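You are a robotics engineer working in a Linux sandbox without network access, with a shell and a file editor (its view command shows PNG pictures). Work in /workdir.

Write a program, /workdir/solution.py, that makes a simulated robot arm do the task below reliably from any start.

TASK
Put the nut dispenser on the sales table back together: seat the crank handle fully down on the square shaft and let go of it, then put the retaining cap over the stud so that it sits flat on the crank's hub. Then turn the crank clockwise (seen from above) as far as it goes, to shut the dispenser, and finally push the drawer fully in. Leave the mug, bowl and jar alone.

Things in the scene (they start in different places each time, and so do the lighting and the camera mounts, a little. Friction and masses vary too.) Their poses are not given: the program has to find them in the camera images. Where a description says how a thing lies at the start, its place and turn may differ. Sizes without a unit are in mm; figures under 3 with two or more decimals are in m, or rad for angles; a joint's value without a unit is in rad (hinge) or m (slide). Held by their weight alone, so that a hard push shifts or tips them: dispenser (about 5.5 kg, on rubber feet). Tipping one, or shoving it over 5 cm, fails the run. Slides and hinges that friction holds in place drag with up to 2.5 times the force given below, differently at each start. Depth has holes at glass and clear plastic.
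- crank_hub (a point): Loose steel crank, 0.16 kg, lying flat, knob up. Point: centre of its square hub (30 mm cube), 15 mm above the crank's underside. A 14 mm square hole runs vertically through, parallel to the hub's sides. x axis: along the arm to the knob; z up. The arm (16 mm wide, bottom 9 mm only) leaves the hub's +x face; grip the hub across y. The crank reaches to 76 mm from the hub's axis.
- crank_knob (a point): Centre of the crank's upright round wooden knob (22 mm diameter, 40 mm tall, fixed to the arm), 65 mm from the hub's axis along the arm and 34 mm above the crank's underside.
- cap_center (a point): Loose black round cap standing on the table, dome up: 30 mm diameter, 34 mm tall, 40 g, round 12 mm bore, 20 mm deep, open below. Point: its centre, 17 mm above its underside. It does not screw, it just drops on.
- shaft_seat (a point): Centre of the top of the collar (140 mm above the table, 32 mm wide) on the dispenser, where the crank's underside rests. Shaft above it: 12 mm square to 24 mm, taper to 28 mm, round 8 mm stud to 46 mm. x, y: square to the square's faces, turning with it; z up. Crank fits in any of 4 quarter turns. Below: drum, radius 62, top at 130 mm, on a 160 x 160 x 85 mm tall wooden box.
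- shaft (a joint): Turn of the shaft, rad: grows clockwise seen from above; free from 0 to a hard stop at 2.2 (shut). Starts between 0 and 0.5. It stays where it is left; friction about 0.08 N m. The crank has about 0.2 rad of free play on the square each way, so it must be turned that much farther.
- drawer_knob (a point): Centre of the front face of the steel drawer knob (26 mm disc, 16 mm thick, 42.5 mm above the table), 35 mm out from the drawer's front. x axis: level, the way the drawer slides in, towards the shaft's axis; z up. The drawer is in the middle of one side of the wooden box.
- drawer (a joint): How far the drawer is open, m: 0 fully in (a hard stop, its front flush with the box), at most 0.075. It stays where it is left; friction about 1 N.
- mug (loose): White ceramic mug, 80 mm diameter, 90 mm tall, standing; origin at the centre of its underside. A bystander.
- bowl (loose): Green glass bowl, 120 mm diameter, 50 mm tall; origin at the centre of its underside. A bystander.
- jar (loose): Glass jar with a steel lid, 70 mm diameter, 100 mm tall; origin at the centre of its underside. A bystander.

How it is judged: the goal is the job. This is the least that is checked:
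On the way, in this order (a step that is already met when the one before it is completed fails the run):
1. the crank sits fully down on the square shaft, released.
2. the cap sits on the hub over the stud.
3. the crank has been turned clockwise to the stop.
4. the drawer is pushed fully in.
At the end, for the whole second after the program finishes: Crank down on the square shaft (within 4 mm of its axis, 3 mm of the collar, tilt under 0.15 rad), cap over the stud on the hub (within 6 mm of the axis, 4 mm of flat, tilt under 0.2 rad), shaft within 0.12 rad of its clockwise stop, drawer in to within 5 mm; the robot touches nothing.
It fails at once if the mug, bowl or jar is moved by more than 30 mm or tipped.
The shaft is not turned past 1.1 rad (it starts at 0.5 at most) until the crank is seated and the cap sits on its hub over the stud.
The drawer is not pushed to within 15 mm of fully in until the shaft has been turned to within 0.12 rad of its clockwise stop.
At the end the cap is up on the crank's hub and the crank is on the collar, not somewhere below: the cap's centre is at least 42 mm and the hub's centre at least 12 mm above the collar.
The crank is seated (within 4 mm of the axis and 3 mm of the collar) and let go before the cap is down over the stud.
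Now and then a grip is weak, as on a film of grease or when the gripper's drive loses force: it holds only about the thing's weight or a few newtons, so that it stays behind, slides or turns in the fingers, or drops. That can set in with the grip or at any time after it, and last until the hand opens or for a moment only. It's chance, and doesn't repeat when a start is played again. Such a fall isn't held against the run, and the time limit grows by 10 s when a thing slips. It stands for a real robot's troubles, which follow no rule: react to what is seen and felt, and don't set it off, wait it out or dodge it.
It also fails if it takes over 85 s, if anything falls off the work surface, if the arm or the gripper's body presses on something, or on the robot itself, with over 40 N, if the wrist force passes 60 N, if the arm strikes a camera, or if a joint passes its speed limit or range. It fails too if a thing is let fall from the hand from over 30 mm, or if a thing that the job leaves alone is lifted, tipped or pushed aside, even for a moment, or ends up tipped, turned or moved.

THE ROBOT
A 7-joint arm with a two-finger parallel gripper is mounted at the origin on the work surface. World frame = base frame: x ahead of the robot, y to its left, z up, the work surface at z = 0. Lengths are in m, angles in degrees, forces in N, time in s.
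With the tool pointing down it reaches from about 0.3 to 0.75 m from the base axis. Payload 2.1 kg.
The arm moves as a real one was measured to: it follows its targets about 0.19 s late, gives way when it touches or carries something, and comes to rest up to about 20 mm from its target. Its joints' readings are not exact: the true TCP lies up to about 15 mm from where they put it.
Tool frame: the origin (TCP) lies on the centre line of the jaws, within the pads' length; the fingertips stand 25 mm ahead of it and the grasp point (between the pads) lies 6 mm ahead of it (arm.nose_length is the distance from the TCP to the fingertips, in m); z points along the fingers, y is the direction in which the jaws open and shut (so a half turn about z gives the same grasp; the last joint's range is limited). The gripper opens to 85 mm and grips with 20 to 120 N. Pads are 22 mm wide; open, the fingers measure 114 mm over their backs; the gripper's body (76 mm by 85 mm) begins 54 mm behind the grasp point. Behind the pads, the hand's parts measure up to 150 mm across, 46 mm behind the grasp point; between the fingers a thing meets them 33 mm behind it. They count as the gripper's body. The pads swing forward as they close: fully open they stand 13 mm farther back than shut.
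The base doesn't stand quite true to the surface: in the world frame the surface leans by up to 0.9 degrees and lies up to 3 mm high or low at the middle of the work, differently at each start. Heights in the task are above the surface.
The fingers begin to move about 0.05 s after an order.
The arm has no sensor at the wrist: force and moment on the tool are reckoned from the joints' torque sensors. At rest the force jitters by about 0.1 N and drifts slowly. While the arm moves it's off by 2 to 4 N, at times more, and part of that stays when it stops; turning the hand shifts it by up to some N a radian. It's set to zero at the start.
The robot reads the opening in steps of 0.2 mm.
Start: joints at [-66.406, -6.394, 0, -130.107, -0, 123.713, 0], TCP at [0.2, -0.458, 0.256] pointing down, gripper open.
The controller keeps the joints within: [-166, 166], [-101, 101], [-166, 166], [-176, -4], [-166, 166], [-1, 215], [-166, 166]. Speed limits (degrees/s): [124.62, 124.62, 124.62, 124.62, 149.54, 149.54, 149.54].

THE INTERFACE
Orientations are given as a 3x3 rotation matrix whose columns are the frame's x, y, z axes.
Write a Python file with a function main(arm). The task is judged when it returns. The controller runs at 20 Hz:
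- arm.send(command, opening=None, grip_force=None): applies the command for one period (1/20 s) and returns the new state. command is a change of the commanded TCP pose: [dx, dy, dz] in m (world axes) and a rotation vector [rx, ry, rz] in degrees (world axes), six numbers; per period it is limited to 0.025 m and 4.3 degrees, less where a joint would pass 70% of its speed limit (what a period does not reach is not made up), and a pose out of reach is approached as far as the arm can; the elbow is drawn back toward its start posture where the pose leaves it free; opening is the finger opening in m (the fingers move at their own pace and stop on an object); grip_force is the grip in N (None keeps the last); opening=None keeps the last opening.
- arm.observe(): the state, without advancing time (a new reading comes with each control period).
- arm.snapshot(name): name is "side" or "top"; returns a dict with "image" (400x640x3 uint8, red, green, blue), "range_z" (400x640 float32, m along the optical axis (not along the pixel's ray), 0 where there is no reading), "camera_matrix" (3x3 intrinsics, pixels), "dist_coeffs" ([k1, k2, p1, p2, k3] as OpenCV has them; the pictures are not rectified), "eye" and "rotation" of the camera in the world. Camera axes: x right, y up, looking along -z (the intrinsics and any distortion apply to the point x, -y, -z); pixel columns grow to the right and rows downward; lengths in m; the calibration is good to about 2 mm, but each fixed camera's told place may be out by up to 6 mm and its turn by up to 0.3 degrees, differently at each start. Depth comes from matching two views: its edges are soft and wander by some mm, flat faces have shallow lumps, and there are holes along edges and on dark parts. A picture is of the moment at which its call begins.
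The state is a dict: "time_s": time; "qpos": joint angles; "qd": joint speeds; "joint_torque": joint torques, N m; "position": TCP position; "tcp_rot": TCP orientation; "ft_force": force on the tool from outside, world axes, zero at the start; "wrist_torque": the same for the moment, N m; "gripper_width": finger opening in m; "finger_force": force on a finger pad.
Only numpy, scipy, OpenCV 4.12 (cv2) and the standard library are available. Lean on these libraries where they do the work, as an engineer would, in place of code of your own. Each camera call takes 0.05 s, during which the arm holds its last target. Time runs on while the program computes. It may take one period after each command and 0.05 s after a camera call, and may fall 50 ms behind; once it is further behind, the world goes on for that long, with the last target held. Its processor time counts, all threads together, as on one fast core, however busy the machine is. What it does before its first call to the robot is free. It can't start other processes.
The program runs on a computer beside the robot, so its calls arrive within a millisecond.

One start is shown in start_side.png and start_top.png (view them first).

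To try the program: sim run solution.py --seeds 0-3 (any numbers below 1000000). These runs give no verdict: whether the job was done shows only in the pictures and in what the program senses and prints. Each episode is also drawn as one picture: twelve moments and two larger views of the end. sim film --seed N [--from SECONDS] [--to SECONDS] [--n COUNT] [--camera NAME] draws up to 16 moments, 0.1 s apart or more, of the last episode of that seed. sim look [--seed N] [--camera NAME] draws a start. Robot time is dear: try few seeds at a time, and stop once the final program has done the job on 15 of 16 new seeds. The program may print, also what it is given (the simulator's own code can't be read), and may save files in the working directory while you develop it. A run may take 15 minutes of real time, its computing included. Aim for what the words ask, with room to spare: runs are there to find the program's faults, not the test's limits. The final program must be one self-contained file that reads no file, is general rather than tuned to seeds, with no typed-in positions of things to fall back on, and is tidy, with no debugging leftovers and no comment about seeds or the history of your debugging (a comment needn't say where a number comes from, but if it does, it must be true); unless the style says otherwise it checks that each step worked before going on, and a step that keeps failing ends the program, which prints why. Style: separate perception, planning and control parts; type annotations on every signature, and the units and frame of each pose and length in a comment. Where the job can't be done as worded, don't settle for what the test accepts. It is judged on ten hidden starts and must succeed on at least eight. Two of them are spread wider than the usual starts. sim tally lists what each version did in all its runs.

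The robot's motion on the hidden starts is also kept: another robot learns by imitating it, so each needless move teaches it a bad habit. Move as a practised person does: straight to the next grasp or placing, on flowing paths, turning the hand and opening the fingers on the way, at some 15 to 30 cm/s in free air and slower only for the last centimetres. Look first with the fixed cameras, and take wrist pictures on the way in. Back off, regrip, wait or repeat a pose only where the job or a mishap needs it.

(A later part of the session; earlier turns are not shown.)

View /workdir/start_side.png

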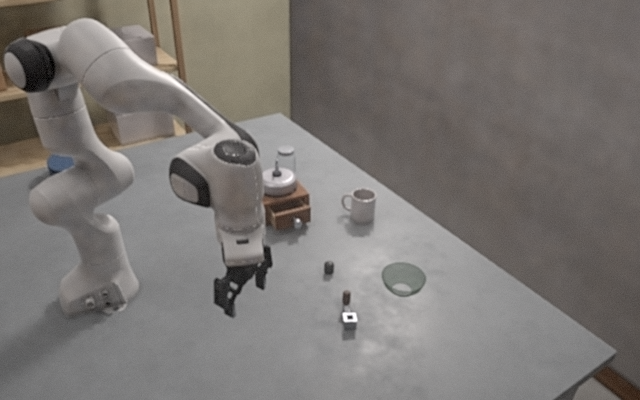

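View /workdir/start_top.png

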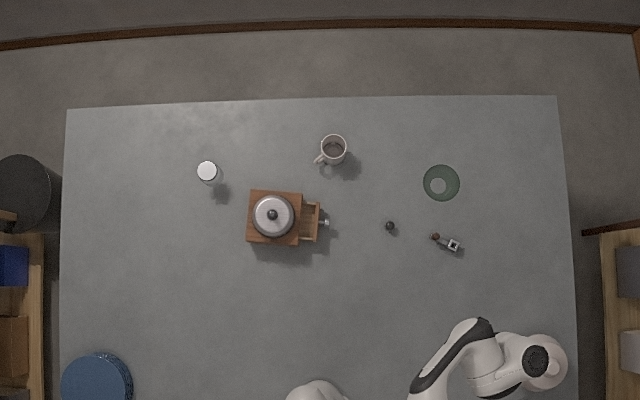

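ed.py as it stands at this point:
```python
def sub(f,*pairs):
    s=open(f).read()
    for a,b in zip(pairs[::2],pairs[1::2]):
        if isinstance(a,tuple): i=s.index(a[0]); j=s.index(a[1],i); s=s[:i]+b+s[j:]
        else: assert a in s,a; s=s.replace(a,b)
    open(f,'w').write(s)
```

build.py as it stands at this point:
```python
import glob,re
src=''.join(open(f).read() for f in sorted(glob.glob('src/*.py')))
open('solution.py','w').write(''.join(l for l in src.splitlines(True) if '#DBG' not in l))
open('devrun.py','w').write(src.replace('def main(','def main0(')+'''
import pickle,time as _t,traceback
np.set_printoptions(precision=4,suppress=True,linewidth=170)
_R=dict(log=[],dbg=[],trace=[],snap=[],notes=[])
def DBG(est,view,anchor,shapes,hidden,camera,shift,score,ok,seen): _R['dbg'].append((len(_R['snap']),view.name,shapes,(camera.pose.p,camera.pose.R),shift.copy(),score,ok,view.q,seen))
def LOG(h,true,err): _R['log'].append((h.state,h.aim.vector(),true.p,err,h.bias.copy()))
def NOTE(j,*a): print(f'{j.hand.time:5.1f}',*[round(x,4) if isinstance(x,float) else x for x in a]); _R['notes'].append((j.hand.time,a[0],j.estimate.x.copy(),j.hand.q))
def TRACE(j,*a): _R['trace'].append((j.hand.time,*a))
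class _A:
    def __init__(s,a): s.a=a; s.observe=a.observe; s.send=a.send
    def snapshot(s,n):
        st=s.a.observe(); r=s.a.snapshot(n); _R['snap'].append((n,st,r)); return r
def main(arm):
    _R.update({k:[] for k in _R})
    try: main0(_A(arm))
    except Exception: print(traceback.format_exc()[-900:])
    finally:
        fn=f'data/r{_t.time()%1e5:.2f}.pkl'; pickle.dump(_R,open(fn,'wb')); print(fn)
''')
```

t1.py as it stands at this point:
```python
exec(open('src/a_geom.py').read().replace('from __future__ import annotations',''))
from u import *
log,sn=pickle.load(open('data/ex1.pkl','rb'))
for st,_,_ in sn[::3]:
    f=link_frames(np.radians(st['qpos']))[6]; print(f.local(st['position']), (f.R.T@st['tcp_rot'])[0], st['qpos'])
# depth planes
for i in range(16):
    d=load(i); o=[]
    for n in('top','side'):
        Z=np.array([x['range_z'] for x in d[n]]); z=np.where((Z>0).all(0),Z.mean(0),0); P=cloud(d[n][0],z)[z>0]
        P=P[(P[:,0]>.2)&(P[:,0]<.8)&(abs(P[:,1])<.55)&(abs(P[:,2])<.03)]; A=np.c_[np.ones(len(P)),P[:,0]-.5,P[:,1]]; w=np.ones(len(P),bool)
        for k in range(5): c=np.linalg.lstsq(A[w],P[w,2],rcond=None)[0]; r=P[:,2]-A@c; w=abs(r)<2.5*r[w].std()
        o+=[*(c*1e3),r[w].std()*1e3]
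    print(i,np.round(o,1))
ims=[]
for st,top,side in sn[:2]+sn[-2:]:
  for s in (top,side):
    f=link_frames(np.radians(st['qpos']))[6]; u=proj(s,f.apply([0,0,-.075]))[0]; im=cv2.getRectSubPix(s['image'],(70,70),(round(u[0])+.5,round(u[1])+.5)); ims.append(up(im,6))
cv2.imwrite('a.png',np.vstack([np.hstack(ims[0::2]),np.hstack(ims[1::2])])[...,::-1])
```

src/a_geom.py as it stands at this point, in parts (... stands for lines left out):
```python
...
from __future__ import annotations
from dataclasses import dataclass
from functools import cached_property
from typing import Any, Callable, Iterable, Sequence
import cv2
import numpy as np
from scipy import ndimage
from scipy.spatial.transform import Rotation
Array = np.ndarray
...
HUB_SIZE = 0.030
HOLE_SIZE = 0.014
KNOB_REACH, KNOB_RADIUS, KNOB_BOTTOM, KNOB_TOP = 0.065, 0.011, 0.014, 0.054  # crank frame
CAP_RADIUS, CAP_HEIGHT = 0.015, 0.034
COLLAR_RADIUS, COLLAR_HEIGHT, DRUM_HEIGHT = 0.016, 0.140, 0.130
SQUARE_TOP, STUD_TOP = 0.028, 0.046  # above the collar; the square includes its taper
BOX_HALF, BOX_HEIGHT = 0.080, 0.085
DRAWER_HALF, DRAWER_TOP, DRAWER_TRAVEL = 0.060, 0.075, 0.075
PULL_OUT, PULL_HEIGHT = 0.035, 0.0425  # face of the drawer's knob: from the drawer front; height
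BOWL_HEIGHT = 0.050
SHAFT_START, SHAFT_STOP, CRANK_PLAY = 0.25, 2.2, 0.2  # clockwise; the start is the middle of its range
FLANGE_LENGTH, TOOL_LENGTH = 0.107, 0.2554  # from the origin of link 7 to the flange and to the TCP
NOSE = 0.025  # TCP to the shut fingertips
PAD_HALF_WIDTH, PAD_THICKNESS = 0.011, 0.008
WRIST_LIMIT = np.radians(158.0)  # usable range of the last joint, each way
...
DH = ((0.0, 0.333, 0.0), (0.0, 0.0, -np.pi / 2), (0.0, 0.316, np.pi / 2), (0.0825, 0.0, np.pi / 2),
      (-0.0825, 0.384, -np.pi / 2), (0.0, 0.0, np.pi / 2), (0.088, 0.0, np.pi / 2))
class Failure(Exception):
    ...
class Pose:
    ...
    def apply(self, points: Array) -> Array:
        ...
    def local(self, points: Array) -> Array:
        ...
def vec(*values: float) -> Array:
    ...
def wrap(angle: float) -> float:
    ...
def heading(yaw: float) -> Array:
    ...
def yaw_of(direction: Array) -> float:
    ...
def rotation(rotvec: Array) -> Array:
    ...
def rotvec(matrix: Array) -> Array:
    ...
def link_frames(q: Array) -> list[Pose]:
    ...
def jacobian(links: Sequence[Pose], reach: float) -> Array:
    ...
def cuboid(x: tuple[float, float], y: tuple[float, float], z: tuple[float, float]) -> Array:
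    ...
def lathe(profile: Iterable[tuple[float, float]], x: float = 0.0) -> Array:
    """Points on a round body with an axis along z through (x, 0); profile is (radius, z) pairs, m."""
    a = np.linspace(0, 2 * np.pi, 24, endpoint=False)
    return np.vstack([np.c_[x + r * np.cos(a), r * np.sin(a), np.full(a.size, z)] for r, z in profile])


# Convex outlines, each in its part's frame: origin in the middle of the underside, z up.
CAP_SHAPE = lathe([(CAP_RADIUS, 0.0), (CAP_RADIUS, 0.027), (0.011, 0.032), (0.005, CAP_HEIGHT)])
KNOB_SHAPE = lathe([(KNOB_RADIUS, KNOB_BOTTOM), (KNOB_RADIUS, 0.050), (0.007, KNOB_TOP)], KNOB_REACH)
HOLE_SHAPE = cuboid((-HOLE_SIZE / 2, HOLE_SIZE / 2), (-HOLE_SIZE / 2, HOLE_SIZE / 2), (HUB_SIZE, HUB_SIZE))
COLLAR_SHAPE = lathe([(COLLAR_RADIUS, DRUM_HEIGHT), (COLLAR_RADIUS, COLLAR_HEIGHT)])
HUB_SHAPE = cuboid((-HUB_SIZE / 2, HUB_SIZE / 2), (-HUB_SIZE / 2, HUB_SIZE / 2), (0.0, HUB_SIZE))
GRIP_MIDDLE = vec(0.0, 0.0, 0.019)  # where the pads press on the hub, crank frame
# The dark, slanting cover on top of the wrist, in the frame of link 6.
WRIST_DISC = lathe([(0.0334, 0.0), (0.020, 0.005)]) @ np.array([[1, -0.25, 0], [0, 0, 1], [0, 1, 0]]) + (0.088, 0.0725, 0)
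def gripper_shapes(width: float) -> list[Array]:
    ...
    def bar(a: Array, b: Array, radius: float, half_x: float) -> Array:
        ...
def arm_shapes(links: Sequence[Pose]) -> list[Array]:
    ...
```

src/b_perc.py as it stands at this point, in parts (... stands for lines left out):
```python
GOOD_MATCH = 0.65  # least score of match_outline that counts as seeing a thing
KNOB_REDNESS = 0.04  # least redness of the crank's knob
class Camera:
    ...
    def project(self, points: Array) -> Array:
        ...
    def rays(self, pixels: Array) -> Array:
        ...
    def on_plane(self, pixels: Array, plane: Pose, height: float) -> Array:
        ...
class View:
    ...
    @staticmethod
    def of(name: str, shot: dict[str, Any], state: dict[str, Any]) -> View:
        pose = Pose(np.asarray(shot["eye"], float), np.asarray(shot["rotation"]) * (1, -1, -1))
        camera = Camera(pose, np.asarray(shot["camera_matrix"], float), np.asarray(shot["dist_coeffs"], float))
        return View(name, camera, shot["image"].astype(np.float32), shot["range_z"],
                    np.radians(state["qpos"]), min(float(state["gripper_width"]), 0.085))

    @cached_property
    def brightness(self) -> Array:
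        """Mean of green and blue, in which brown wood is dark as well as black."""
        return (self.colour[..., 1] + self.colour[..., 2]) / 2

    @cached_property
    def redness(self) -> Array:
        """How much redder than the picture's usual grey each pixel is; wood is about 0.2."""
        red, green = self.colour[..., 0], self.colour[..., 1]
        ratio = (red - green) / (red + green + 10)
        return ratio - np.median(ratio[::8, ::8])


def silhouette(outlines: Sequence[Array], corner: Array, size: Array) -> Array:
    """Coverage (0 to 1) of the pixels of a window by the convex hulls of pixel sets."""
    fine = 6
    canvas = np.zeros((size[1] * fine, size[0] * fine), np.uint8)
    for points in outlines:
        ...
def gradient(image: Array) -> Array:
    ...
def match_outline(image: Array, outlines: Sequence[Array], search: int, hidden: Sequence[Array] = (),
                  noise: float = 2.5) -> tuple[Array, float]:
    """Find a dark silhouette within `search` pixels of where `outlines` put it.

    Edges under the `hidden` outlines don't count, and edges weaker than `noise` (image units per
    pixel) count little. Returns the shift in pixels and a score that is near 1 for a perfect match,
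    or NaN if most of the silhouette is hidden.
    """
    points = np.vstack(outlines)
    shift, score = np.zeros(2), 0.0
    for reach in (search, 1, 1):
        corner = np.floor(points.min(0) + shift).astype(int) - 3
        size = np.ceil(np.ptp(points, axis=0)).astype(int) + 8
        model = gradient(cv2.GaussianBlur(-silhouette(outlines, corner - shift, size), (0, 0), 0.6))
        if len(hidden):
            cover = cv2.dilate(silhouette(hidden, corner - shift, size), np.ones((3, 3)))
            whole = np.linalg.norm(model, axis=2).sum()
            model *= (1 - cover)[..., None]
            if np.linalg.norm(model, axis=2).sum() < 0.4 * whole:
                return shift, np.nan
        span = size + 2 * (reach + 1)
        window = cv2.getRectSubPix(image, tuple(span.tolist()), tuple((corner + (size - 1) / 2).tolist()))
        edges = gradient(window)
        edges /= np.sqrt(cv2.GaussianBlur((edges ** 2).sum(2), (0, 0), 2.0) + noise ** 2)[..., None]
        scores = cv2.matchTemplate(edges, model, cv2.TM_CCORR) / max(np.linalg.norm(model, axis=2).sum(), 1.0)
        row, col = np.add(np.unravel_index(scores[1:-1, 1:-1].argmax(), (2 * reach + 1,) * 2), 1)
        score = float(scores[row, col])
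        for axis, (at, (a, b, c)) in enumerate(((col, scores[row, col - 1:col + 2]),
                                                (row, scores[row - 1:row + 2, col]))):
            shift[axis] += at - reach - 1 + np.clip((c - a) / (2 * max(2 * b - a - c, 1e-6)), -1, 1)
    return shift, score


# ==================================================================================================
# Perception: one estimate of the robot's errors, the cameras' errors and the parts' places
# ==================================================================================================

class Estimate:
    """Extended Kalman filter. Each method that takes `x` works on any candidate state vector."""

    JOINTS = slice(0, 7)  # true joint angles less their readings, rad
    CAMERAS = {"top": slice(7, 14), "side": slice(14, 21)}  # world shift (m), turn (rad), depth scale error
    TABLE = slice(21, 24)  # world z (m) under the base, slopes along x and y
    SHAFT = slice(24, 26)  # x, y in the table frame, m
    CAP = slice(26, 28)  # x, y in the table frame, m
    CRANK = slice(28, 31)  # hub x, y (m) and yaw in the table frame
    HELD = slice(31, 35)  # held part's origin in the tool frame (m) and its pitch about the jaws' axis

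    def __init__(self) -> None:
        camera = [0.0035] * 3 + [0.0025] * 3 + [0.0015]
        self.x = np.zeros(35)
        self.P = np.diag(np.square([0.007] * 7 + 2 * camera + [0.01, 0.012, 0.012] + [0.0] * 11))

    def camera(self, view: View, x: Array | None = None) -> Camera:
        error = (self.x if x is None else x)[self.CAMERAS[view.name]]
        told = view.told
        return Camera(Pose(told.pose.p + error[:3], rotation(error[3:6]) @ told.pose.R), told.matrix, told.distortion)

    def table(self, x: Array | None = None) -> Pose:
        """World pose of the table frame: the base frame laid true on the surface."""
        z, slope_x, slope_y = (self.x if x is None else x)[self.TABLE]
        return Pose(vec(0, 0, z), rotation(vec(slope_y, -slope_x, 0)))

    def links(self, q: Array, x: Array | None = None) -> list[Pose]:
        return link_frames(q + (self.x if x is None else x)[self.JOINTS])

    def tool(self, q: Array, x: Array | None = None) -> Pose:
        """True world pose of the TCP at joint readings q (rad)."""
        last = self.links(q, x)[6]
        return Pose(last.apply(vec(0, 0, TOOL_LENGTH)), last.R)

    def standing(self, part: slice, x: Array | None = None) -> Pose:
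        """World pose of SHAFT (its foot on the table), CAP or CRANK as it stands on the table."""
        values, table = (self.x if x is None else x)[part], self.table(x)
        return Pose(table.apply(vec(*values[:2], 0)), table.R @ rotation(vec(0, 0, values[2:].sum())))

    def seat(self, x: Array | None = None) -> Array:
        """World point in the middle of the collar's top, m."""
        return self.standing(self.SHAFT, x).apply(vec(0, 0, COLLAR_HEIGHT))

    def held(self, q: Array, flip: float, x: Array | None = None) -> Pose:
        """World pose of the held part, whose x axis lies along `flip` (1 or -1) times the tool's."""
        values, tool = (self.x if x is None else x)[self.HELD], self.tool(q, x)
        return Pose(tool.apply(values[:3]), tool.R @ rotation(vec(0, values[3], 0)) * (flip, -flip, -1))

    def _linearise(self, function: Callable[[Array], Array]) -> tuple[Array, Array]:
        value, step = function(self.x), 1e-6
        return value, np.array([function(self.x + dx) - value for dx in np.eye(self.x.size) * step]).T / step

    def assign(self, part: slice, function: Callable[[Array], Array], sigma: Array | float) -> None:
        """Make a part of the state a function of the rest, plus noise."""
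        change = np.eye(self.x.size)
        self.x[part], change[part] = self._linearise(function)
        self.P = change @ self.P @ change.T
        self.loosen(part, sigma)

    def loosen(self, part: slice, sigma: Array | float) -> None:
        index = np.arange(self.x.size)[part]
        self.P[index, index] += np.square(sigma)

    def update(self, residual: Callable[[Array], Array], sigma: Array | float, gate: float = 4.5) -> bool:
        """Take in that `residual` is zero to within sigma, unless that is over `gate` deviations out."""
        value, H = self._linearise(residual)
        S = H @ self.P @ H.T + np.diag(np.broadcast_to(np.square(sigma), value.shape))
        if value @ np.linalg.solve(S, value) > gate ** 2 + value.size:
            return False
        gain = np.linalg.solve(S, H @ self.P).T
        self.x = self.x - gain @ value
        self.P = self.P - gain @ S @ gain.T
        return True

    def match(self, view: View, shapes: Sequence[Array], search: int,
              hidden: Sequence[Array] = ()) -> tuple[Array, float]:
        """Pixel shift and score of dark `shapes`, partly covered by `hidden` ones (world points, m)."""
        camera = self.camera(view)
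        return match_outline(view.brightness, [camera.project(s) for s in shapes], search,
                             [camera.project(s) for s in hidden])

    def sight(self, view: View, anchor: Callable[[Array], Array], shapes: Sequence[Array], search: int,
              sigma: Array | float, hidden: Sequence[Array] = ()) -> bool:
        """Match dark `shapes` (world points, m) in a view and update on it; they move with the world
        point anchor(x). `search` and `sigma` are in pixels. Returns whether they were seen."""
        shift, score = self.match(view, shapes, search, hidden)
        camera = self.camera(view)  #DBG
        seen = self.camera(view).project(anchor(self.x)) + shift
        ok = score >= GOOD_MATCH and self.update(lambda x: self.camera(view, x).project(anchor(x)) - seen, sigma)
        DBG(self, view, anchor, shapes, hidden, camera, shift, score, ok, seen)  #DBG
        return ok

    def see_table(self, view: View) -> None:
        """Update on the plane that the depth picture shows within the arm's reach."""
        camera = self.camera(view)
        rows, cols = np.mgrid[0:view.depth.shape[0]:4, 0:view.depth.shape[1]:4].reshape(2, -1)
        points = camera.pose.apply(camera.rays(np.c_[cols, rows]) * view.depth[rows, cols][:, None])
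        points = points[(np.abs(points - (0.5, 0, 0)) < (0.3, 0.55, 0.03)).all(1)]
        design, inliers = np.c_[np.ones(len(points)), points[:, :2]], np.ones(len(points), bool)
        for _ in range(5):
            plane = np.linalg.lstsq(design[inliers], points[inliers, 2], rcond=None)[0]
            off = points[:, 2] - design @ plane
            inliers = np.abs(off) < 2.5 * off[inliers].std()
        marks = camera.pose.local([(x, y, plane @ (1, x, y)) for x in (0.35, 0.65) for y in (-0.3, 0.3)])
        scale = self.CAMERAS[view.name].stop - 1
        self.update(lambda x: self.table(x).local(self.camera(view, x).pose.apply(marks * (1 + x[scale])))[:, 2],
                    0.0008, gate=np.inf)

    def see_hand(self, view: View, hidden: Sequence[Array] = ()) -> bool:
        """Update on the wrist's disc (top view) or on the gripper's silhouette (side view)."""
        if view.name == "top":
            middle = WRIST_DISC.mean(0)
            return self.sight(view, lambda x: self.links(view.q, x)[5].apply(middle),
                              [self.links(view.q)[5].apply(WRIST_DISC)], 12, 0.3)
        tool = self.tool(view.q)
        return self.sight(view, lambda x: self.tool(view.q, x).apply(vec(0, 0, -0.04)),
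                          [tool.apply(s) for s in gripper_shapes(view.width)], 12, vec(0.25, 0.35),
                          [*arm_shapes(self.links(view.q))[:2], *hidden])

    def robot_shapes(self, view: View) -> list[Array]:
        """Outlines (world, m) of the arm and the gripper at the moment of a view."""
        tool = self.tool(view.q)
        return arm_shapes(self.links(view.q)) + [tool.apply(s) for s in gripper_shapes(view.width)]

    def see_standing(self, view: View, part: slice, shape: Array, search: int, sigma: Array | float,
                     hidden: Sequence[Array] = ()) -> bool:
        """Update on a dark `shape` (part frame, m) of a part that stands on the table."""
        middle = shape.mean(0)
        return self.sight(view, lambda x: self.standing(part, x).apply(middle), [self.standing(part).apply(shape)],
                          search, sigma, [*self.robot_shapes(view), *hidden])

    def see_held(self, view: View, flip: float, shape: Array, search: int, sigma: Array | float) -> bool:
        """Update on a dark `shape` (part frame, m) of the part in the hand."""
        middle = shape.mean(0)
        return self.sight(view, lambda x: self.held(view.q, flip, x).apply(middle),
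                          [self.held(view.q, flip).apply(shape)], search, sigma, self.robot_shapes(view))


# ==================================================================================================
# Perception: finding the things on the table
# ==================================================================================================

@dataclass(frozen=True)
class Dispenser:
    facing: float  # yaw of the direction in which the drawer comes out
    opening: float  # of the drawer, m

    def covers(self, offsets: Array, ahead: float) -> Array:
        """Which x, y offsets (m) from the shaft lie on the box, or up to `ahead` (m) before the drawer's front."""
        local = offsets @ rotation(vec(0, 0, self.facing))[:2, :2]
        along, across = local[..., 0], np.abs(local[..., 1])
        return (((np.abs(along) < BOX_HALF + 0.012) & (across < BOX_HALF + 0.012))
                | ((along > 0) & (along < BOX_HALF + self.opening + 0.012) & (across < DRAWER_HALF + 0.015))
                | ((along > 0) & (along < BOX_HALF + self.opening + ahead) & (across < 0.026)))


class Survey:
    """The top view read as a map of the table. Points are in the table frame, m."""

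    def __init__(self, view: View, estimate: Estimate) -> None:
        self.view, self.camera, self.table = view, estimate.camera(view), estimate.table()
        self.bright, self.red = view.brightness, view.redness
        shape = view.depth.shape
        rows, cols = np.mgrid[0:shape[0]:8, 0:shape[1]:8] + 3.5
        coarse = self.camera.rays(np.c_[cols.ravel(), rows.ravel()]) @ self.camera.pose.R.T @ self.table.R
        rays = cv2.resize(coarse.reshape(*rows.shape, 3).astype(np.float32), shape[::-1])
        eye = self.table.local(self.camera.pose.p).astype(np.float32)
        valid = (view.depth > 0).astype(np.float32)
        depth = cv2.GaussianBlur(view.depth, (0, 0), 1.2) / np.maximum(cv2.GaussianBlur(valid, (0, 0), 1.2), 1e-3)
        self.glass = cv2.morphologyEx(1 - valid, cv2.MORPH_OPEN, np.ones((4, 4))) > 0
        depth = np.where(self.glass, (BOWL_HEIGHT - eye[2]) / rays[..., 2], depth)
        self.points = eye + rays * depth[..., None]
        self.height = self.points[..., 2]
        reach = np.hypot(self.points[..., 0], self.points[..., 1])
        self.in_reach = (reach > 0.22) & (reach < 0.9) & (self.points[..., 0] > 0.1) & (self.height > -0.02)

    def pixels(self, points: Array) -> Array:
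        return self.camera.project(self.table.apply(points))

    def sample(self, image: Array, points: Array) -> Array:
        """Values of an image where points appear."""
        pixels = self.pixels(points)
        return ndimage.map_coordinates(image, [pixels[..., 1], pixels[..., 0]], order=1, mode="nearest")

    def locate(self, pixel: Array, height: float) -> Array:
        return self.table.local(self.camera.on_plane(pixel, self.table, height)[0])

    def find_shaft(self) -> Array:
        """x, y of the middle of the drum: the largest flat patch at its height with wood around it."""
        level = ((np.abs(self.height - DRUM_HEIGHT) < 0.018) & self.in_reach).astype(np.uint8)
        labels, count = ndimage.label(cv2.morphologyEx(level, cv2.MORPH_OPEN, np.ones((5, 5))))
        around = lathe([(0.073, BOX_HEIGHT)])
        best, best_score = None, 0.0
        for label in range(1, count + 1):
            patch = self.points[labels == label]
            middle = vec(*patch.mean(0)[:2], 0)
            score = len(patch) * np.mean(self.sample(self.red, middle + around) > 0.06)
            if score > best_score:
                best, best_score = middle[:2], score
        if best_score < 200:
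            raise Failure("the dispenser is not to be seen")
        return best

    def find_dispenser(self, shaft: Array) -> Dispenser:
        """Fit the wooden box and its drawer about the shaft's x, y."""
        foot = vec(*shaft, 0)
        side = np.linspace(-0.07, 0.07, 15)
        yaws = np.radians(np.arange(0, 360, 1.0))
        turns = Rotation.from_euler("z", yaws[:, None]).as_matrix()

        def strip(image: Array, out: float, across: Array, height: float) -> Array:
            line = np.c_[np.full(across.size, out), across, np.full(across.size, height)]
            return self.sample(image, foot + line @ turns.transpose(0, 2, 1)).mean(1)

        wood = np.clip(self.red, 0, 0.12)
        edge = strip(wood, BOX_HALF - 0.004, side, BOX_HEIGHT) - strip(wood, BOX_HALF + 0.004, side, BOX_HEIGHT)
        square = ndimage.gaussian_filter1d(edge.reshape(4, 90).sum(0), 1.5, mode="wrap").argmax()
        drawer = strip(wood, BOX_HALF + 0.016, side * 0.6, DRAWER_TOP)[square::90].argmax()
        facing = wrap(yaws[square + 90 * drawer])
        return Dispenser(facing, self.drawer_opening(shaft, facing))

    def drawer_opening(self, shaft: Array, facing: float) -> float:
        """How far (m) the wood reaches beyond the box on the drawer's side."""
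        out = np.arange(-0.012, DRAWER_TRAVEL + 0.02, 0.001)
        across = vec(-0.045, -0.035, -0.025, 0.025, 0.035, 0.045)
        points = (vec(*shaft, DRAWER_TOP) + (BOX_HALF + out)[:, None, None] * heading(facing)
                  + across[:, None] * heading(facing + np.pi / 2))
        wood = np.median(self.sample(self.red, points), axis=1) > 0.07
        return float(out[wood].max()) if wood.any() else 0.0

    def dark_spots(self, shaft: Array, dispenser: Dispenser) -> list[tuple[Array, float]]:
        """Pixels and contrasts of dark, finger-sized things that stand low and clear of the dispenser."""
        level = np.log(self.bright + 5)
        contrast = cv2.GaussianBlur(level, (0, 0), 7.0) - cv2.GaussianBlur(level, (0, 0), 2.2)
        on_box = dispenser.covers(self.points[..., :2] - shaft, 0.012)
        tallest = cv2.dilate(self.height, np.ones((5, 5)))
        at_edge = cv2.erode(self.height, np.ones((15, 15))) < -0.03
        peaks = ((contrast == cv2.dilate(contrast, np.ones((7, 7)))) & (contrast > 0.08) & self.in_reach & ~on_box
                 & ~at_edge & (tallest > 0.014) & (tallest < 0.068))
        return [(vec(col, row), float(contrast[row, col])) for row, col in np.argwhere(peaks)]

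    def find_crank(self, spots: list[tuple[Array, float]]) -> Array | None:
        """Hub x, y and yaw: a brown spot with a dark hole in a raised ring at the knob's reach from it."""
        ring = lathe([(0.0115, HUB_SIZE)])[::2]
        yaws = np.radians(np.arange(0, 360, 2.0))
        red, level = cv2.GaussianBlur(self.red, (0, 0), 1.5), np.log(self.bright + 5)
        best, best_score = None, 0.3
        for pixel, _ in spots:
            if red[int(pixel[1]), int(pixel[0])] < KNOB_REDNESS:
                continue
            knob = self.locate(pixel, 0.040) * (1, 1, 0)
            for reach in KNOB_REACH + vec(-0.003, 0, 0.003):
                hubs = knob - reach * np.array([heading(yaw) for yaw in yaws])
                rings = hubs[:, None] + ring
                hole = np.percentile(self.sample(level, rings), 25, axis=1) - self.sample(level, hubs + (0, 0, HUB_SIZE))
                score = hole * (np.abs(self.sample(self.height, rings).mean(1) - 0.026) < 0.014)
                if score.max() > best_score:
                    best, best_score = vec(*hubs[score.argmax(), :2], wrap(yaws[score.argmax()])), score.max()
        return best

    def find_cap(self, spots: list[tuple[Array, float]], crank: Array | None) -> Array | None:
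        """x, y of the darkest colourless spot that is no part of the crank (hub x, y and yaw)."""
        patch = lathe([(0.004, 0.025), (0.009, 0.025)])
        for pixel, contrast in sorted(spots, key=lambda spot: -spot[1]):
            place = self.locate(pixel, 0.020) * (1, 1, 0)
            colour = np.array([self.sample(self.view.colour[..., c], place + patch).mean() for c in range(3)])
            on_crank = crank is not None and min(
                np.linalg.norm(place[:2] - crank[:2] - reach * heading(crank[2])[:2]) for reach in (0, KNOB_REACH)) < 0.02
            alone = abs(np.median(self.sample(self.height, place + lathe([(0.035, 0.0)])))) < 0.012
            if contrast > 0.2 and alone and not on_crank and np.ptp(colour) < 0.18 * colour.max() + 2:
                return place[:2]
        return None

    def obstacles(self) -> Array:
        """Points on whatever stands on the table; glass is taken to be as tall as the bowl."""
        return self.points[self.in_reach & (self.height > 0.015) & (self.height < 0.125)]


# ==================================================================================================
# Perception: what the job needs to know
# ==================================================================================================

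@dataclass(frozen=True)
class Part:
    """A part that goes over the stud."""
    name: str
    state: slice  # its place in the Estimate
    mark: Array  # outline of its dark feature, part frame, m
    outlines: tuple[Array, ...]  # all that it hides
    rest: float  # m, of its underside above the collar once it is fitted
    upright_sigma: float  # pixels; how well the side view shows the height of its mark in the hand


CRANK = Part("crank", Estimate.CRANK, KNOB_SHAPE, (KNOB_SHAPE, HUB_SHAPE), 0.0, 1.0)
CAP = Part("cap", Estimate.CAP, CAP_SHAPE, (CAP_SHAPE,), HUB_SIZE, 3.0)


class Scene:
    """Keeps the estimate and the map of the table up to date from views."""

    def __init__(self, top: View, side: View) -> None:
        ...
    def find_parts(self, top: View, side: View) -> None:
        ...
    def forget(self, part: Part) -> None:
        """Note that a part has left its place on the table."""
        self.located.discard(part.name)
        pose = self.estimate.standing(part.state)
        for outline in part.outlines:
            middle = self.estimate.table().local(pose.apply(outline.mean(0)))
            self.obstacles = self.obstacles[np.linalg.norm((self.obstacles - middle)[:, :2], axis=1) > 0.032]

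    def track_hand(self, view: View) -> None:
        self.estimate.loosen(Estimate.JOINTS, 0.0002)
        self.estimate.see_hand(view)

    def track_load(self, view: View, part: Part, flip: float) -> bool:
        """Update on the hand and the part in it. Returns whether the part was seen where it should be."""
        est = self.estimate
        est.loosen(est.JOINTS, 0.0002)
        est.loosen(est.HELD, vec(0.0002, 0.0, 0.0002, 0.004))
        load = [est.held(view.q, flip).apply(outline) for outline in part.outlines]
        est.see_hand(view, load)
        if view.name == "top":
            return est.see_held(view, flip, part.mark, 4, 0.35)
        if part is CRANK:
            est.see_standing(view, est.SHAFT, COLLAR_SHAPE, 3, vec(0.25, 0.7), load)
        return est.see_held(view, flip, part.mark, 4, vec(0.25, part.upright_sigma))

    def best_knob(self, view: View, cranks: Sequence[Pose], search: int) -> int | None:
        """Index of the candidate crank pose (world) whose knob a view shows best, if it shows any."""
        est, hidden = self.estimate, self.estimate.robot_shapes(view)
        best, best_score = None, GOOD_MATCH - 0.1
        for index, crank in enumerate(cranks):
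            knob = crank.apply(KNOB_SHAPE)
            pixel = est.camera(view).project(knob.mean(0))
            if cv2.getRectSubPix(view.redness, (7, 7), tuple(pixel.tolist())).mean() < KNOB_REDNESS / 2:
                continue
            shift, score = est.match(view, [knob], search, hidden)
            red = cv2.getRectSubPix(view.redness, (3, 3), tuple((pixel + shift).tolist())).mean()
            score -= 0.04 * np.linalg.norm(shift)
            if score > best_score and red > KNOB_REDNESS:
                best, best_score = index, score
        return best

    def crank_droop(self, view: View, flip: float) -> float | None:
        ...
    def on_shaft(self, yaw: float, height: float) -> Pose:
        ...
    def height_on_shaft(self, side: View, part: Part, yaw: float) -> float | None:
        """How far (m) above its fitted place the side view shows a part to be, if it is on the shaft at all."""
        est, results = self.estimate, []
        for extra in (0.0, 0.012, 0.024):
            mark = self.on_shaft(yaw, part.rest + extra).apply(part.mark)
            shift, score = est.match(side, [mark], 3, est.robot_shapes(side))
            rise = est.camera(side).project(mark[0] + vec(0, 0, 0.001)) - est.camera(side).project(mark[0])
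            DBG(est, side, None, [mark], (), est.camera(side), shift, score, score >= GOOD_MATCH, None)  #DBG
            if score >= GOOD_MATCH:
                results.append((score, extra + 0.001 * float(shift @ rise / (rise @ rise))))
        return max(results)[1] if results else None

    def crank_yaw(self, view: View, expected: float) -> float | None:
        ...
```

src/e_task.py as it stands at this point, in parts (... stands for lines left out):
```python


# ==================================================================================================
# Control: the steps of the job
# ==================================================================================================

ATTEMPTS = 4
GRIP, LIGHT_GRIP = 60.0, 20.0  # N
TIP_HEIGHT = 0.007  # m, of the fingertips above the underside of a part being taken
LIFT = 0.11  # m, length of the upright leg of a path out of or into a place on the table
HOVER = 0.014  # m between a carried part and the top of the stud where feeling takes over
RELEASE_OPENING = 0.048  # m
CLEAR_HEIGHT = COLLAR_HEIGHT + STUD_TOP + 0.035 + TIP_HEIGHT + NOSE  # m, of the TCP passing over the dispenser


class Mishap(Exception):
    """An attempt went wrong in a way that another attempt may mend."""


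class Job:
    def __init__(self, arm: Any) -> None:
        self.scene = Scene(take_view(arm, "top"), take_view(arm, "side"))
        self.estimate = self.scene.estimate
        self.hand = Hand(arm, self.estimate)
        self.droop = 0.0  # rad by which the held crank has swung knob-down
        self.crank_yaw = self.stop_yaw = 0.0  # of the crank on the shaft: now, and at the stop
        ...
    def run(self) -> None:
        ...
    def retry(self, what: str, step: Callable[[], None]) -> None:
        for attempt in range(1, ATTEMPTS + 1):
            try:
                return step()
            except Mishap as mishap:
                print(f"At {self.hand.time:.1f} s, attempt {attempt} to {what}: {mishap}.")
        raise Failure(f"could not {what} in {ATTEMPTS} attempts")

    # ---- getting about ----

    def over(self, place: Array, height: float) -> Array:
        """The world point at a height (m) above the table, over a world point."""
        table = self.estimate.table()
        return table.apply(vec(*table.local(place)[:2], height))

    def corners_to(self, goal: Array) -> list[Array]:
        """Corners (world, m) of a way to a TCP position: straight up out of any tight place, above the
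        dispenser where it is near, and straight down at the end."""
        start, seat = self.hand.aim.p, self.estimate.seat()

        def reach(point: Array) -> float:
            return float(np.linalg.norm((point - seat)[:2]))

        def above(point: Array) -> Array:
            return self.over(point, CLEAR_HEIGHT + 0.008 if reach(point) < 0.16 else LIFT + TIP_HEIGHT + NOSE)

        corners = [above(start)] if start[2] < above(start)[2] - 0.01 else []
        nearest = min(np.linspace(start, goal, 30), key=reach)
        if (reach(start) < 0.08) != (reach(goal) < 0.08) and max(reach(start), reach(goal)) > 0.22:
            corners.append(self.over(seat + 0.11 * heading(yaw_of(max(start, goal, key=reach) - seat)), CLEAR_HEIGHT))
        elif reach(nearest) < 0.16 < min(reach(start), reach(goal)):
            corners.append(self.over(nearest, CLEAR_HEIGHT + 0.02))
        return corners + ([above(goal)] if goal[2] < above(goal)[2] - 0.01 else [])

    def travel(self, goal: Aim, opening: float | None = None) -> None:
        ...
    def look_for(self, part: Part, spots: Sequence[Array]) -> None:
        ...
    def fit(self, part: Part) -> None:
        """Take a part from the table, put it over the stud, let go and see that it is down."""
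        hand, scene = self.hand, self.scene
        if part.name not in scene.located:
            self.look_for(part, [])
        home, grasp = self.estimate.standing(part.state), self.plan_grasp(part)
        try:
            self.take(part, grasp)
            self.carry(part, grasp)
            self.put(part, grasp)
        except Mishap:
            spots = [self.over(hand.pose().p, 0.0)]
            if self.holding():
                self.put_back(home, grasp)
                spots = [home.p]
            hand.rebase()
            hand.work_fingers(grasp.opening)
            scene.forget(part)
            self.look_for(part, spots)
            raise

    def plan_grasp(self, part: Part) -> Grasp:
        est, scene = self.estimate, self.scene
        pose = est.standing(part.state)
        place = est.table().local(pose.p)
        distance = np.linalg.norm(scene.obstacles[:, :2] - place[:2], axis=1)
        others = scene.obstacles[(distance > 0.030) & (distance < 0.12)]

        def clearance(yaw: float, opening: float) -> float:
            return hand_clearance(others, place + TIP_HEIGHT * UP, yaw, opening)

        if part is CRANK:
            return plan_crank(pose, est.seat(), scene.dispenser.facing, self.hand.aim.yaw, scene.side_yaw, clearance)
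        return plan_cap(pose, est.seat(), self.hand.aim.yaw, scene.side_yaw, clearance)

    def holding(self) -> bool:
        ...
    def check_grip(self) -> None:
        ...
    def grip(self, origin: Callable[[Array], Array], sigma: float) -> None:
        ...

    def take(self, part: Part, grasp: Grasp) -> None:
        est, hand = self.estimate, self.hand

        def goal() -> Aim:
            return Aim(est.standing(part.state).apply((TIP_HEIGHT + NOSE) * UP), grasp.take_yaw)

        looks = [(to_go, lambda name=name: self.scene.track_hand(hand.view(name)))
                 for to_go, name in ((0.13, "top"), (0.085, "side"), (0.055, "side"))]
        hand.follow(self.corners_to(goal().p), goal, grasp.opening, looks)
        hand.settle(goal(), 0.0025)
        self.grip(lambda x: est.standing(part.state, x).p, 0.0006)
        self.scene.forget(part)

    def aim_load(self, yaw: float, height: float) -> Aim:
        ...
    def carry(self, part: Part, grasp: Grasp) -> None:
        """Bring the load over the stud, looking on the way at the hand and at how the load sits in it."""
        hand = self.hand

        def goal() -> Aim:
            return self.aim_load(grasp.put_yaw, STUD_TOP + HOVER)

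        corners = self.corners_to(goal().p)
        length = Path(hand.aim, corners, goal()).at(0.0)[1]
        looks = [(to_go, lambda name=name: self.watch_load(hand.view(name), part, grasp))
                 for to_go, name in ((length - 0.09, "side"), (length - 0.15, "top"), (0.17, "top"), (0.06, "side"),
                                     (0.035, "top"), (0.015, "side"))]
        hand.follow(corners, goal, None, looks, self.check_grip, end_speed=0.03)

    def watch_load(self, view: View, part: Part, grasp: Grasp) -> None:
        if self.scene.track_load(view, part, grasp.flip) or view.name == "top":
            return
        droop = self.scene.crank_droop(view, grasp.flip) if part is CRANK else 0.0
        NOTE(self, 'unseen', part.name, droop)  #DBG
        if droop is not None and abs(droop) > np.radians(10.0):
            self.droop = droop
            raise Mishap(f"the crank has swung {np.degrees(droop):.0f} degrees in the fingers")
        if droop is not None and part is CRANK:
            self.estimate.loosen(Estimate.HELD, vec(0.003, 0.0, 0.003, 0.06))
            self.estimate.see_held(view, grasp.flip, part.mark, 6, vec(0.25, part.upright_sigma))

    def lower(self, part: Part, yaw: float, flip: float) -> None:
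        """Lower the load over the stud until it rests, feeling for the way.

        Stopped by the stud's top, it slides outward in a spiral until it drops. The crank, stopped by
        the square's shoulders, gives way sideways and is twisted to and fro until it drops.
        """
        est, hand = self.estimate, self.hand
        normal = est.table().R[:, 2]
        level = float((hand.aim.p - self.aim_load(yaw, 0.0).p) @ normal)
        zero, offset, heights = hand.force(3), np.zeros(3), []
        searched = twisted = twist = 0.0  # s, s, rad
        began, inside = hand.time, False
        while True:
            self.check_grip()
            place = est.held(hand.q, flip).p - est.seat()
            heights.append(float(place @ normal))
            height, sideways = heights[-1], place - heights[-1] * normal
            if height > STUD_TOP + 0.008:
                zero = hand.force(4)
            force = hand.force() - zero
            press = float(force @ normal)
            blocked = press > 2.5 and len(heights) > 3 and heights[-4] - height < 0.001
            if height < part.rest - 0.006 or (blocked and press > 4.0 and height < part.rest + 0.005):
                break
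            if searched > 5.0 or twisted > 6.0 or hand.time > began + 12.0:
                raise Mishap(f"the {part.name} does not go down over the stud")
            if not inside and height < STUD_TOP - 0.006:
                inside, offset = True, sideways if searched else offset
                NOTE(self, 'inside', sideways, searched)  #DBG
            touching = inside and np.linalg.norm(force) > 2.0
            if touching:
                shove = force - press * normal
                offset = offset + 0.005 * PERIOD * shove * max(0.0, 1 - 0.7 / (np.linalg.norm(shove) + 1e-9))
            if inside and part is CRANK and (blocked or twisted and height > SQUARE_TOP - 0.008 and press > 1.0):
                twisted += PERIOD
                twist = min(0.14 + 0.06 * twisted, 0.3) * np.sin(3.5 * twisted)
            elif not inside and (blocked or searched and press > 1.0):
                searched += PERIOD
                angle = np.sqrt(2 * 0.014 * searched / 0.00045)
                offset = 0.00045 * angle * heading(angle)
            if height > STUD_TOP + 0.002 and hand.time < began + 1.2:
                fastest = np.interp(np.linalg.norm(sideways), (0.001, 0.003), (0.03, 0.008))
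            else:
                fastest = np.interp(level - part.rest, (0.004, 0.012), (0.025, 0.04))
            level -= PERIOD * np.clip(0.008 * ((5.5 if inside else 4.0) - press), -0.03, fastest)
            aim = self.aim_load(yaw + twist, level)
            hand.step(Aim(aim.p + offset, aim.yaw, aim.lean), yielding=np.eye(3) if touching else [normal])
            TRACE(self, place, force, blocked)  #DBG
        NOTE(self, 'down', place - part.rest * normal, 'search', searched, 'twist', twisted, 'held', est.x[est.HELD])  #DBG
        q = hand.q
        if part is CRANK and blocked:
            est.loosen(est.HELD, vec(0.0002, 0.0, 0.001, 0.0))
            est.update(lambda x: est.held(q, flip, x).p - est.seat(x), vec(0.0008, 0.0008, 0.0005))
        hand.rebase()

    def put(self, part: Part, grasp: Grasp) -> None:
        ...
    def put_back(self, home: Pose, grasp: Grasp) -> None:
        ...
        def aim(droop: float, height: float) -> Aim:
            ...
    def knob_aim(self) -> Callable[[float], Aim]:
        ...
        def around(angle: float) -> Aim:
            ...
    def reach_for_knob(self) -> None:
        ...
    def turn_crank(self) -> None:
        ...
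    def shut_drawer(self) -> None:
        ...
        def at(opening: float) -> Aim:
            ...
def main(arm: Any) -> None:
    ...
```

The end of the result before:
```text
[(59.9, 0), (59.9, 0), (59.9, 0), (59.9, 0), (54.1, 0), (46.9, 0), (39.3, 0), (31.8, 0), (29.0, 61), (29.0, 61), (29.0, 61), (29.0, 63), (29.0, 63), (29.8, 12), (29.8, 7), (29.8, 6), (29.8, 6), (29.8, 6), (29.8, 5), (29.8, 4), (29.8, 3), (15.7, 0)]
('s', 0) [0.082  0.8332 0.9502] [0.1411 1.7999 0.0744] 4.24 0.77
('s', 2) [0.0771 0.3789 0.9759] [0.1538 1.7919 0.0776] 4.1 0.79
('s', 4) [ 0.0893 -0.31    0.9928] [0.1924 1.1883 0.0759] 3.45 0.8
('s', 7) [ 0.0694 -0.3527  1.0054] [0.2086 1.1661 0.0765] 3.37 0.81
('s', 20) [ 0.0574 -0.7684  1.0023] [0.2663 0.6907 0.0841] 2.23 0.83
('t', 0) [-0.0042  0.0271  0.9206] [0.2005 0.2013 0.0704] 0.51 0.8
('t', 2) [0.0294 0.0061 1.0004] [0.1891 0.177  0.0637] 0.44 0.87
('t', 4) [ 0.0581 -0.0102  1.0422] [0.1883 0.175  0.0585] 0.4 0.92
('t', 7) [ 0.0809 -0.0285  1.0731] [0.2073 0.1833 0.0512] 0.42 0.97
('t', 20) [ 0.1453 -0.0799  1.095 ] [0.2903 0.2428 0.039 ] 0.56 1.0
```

```bash
cd /workdir; python3 - <<'E'
from ed import sub
sub('src/a_geom.py',"lathe([(KNOB_RADIUS, KNOB_BOTTOM), (KNOB_RADIUS, 0.050), (0.007, KNOB_TOP)], KNOB_REACH)","lathe([(0.006, KNOB_BOTTOM + 0.002), (KNOB_RADIUS, 0.020), (KNOB_RADIUS, 0.051), (0.007, KNOB_TOP)],\n                   KNOB_REACH)")
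sub('src/b_perc.py',
"    @cached_property\n    def redness",'''    @cached_property
    def brown_dark(self) -> Array:
        """Brightness with brown made darker still; most of all from the side, where the knob's top shines."""
        weight = 14.0 if self.name == "side" else 2.5
        return (self.brightness - weight * (self.colour[..., 0] - self.colour[..., 1])) / (1 + weight / 4)

    @cached_property
    def redness''',
'''              hidden: Sequence[Array] = ()) -> tuple[Array, float]:
        """Pixel shift and score of dark `shapes`, partly''','''              hidden: Sequence[Array] = (), brown: bool = False) -> tuple[Array, float]:
        """Pixel shift and score of dark or brown `shapes`, partly''',
"match_outline(view.brightness, [","match_outline(view.brown_dark if brown else view.brightness, [",
"sigma: Array | float, hidden: Sequence[Array] = ()) -> bool:\n        \"\"\"Match","sigma: Array | float, hidden: Sequence[Array] = (), brown: bool = False) -> bool:\n        \"\"\"Match",
"self.match(view, shapes, search, hidden)","self.match(view, shapes, search, hidden, brown)",
"[*self.robot_shapes(view), *hidden])","[*self.robot_shapes(view), *hidden], shape is KNOB_SHAPE)",
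"search, sigma, self.robot_shapes(view))","search, sigma, self.robot_shapes(view),\n                          shape is KNOB_SHAPE)",
"est.match(view, [knob], search, hidden)","est.match(view, [knob], search, hidden, brown=True)",
"3, est.robot_shapes(side))","3, est.robot_shapes(side), brown=part is CRANK)",
"vec(0.25, 0.7), load","vec(0.25, 1.5), load",
"    upright_sigma: float  # pixels; how well the side view shows the height of its mark in the hand","    sigma: tuple[float, float]  # pixels; how well the side view shows its mark in the hand, across and up",
"0.0, 1.0)\nCAP","0.0, (0.3, 1.0))\nCAP","HUB_SIZE, 3.0)","HUB_SIZE, (0.6, 3.0))","vec(0.25, part.upright_sigma)","vec(*part.sigma)",
"    def track_hand(",'''    def still_there(self, side: View, part: Part) -> bool:
        """Whether a part that was to be lifted is seen where it stood; if so it counts as located again."""
        est = self.estimate
        mark = est.standing(part.state).apply(part.mark)
        shift, score = est.match(side, [mark], 4, est.robot_shapes(side), brown=part is CRANK)
        if not (score >= GOOD_MATCH + 0.15 and (np.abs(shift) < (1.0, 1.5)).all()):
            return False
        est.loosen(part.state, 0.002)
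        est.see_standing(side, part.state, part.mark, 2, vec(0.3, 1.0))
        self.located.add(part.name)
        return True

    def track_hand(''')
sub('src/e_task.py',"vec(0.25, part.upright_sigma)","vec(*part.sigma)",
"class Job:",'''class WeakGrip(Mishap):
    """The grip went slack as the part was leaving the table."""


class Job:''',
("        except Mishap:\n            spots","    def plan_grasp"),'''        except Mishap as mishap:
            self.recover(part, grasp, home, mishap)
            raise

    def recover(self, part: Part, grasp: Grasp, home: Pose, mishap: Mishap) -> None:
        """End with open fingers and the part's place on the table known. `home` is where it was taken from."""
        hand, scene = self.hand, self.scene
        spot = self.over(hand.pose().p, 0.0)
        if isinstance(mishap, WeakGrip):
            down = Aim(home.apply((TIP_HEIGHT + NOSE) * UP), grasp.take_yaw)
            hand.follow([], lambda: down, watch=lambda: None if self.holding() else hand.step(hand.aim, grasp.opening))
            hand.settle(down, 0.003)
            hand.work_fingers(RELEASE_OPENING)
            self.estimate.loosen(part.state, 0.0015)
            scene.located.add(part.name)
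            return
        if self.holding():
            self.put_back(home, grasp)
            spot = home.p
            hand.rebase()
        hand.work_fingers(grasp.opening)
        scene.forget(part)
        if not scene.still_there(hand.view("side"), part):
            self.look_for(part, [spot])

''',
("        looks = [(to_go, lambda name=name: self.scene.track_hand","        self.grip(lambda x: est.standing"),'''        if np.linalg.norm(hand.aim.p - goal().p) > 0.005:
            looks = [(to_go, lambda name=name: self.scene.track_hand(hand.view(name)))
                     for to_go, name in ((0.13, "top"), (0.085, "side"), (0.055, "side"))]
            hand.follow(self.corners_to(goal().p), goal, grasp.opening, looks)
            hand.settle(goal(), 0.0025)
''',
"        corners = self.corners_to(goal().p)\n        length",'''        def feel() -> None:
            self.check_grip()
            if hand.pad_force < 2 * WEAK_GRIP and np.linalg.norm(hand.aim.p - start) < 0.03:
                raise WeakGrip(f"the grip on the {part.name} fell to {hand.pad_force / 2:.0f} N")

        start, corners = hand.aim.p, self.corners_to(goal().p)
        length''',"looks, self.check_grip, end","looks, feel, end",
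"GRIP, LIGHT_GRIP = 60.0, 20.0  # N","GRIP, LIGHT_GRIP = 60.0, 20.0  # N\nWEAK_GRIP = 40.0  # N; a grip that reads less than this has gone slack\nFINGER_GIVE = 0.0015  # m by which the fingers yield when a part is pressed home",
"est.held(q, flip, x).p - est.seat(x), vec(0.0008, 0.0008, 0.0005))","est.held(q, flip, x).p - est.seat(x) + FINGER_GIVE * normal,\n                       vec(0.0008, 0.0008, 0.0005))",
"        start, seat = self.hand.aim.p, self.estimate.seat()\n","        start, seat = self.hand.aim.p, self.estimate.seat()\n        if np.linalg.norm((goal - start)[:2]) < 0.01:\n            return []\n")
sub('src/e_task.py',"hand.follow([], lambda: down, watch=lambda: None if self.holding() else hand.step(hand.aim, grasp.opening))","hand.follow([], lambda: down)")
E
python3 build.py; sim run devrun.py --seeds 5-12 | grep -v -e drawn -e printed -e "inside" -e peaks
```

```text
seed 5: ran (29.52 s, 0.12 s of it while the program computed)
      0.2 survey -1.68 0.052 [ 0.6601  0.1217  0.5775 -0.2965  0.5024 -0.4066 -2.1036]
      2.9 grip 0.029 [-0.0003  0.      0.0327]
      9.2 down [-0.0018 -0.0009 -0.0019] search 0.0 twist 0.45 held [ 0.0003 -0.      0.033  -0.0024]
      9.4 extra -0.0024
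     13.0 grip 0.0278 [0.0008 0.0001 0.0341]
    At 14.1 s, attempt 1 to put the cap on: the grip on the cap fell to 30 N.
     14.4 grip 0.0274 [ 0.0009 -0.      0.0341]
     18.7 down [ 0.0008  0.0001 -0.0013] search 0.0 twist 0.0 held [ 0.001  -0.      0.0337  0.0002]
     20.4 extra -0.0039
     23.4 stop -0.2523 -0.6444 7.6517
     27.3 shut -0.0008 -0.0278 7.5113 0.0 0.0325
    Done: the crank and the cap are on, the dispenser is shut and the drawer is in.
    data/r14960.48.pkl
seed 6: ran (25.67 s, 0.12 s of it while the program computed)
      0.2 survey -1.64 0.059 [ 0.5584  0.1282  0.5599 -0.1078  0.4149 -0.3376 -0.2774]
      2.7 grip 0.0292 [-0.0002 -0.0005  0.0314]
      8.2 down [-0.0006 -0.0015 -0.0006] search 0.0 twist 0.0 held [-0.0005 -0.      0.0303  0.0002]
      8.4 extra -0.0089
     11.5 grip 0.0281 [0.0008 0.0001 0.0347]
     15.1 down [ 0.0006 -0.     -0.0002] search 0.0 twist 0.0 held [ 0.0005 -0.      0.0338  0.0024]
     16.7 extra 0.0017
     19.6 stop -0.2687 -0.6238 7.8124
     23.4 shut 0.0004 -0.0223 7.7152 0.0 0.0325
    Done: the crank and the cap are on, the dispenser is shut and the drawer is in.
    data/r14949.22.pkl
seed 7: ran (26.77 s, 0.07 s of it while the program computed)
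      0.2 survey -1.71 0.064 [ 0.5399  0.0594  0.5495 -0.2025  0.4286 -0.3909  1.1808]
      2.7 grip 0.029 [-0.0005  0.0001  0.0321]
      3.2 unseen crank None
      8.5 down [-0.0008 -0.0008 -0.0013] search 0.0 twist 0.45 held [ 0.0014  0.      0.0323 -0.005 ]
      8.7 extra -0.0019
     11.7 grip 0.0278 [ 0.0008 -0.0004  0.0337]
     15.6 down [ 0.001  -0.0002 -0.0064] search 0.0 twist 0.0 held [ 0.0006 -0.      0.0332  0.0009]
     17.3 extra -0.0014
     20.5 stop -0.3153 -0.7332 7.6954
     24.6 shut 0.0005 -0.0225 7.7243 0.0 0.0325
    Done: the crank and the cap are on, the dispenser is shut and the drawer is in.
    data/r14961.01.pkl
seed 8: ran (28.37 s, 0.07 s of it while the program computed)
      0.2 survey -1.41 0.051 [ 0.4565  0.1555  0.6744 -0.1634  0.4419 -0.4281  3.0646]
      2.7 grip 0.029 [ 0.0003 -0.0003  0.0324]
      9.7 down [-0.0008 -0.0015 -0.0023] search 0.0 twist 1.35 held [0.     0.     0.0323 0.0031]
      9.9 extra -0.0028
     13.4 grip 0.0278 [0.001  0.0007 0.0344]
     13.9 unseen cap 0.0
     17.7 down [ 0.0003 -0.0002 -0.0019] search 0.0 twist 0.0 held [ 0.001  -0.      0.0337  0.0002]
     19.4 extra -0.0
     22.3 stop -0.2838 -0.7029 7.5379
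     26.2 shut 0.0019 -0.0211 7.3386 0.0 0.0325
    Done: the crank and the cap are on, the dispenser is shut and the drawer is in.
    data/r14961.07.pkl
seed 9: ran (26.28 s, 0.13 s of it while the program computed)
      0.2 survey -1.4 0.065 [ 0.6647  0.0402  0.5468 -0.1517  0.5013 -0.2401 -2.1362]
      3.1 grip 0.029 [-0.0004  0.0007  0.032 ]
      8.6 down [-0.0009 -0.001  -0.0012] search 0.0 twist 0.05 held [ 0.0016 -0.      0.0319 -0.0016]
      8.8 extra -0.0028
     11.7 grip 0.0281 [ 0.001  -0.0005  0.0342]
     15.7 down [ 0.0006 -0.0004 -0.0016] search 0.0 twist 0.0 held [ 0.0013 -0.      0.0331 -0.0003]
     17.4 extra -0.0023
     20.2 stop -0.2608 -0.5853 7.8479
     24.0 shut 0.0007 -0.0205 7.4172 0.0 0.0325
    Done: the crank and the cap are on, the dispenser is shut and the drawer is in.
    data/r14986.55.pkl
seed 10: ran (26.52 s, 0.07 s of it while the program computed)
      0.2 survey -1.76 0.046 [ 0.5384  0.0748  0.5672 -0.2528  0.4977 -0.3884  2.8418]
      2.9 grip 0.029 [ 0.0002 -0.0006  0.0326]
      8.2 down [ 0.0001 -0.0009 -0.0024] search 0.0 twist 0.0 held [ 0.0003  0.      0.0322 -0.0009]
      8.4 extra -0.0018
     11.7 grip 0.0276 [0.0006 0.0004 0.034 ]
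     15.6 down [ 0.0003  0.     -0.0019] search 0.0 twist 0.0 held [ 0.001  -0.      0.0338 -0.0019]
     17.2 extra 0.0
     20.4 stop -0.3379 -0.7597 8.0484
     24.3 shut 0.001 -0.0243 7.5447 0.0 0.0325
    Done: the crank and the cap are on, the dispenser is shut and the drawer is in.
    data/r14990.80.pkl
seed 11: ran (28.51 s, 0.06 s of it while the program computed)
      0.2 survey -1.82 0.064 [ 0.4987  0.1274  0.5573 -0.3409  0.4574 -0.4402  1.9194]
      2.7 grip 0.029 [-0.0004  0.0002  0.0324]
      9.0 down [-0.0023 -0.0022 -0.0017] search 0.0 twist 0.7 held [ 0.0009 -0.      0.0325 -0.0016]
      9.2 extra -0.0006
     12.9 grip 0.0276 [0.0011 0.0006 0.034 ]
     13.5 unseen cap 0.0
     17.4 down [ 0.0006 -0.0003 -0.0017] search 0.0 twist 0.0 held [ 0.0012 -0.      0.0333 -0.0005]
     19.1 extra 0.002
     22.3 stop -0.3388 -0.7445 7.5528
     26.3 shut 0.0017 -0.0208 7.7412 0.0 0.0325
    Done: the crank and the cap are on, the dispenser is shut and the drawer is in.
    data/r14998.93.pkl
seed 12: ran (27.1 s, 0.05 s of it while the program computed)
      0.1 survey -1.75 0.047 [ 0.6548  0.0984  0.5219 -0.1622  0.5873 -0.2858 -2.9377]
      3.2 grip 0.0292 [ 0.0003 -0.0005  0.0326]
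      9.0 down [-0.0006 -0.0024 -0.0019] search 0.0 twist 0.35 held [-0.0003  0.      0.032   0.0023]
      9.2 extra -0.0029
     12.4 grip 0.0276 [ 0.0009 -0.      0.0338]
     16.1 down [ 0.0007 -0.0005  0.0048] search 0.0 twist 0.0 held [ 0.0009 -0.      0.0334 -0.0001]
     17.6 extra 0.0
     21.1 stop -0.3134 -0.8426 7.9242
     24.9 shut 0.0015 -0.0205 7.3153 0.0 0.0325
    Done: the crank and the cap are on, the dispenser is shut and the drawer is in.
    data/r14992.97.pkl
8 run
```

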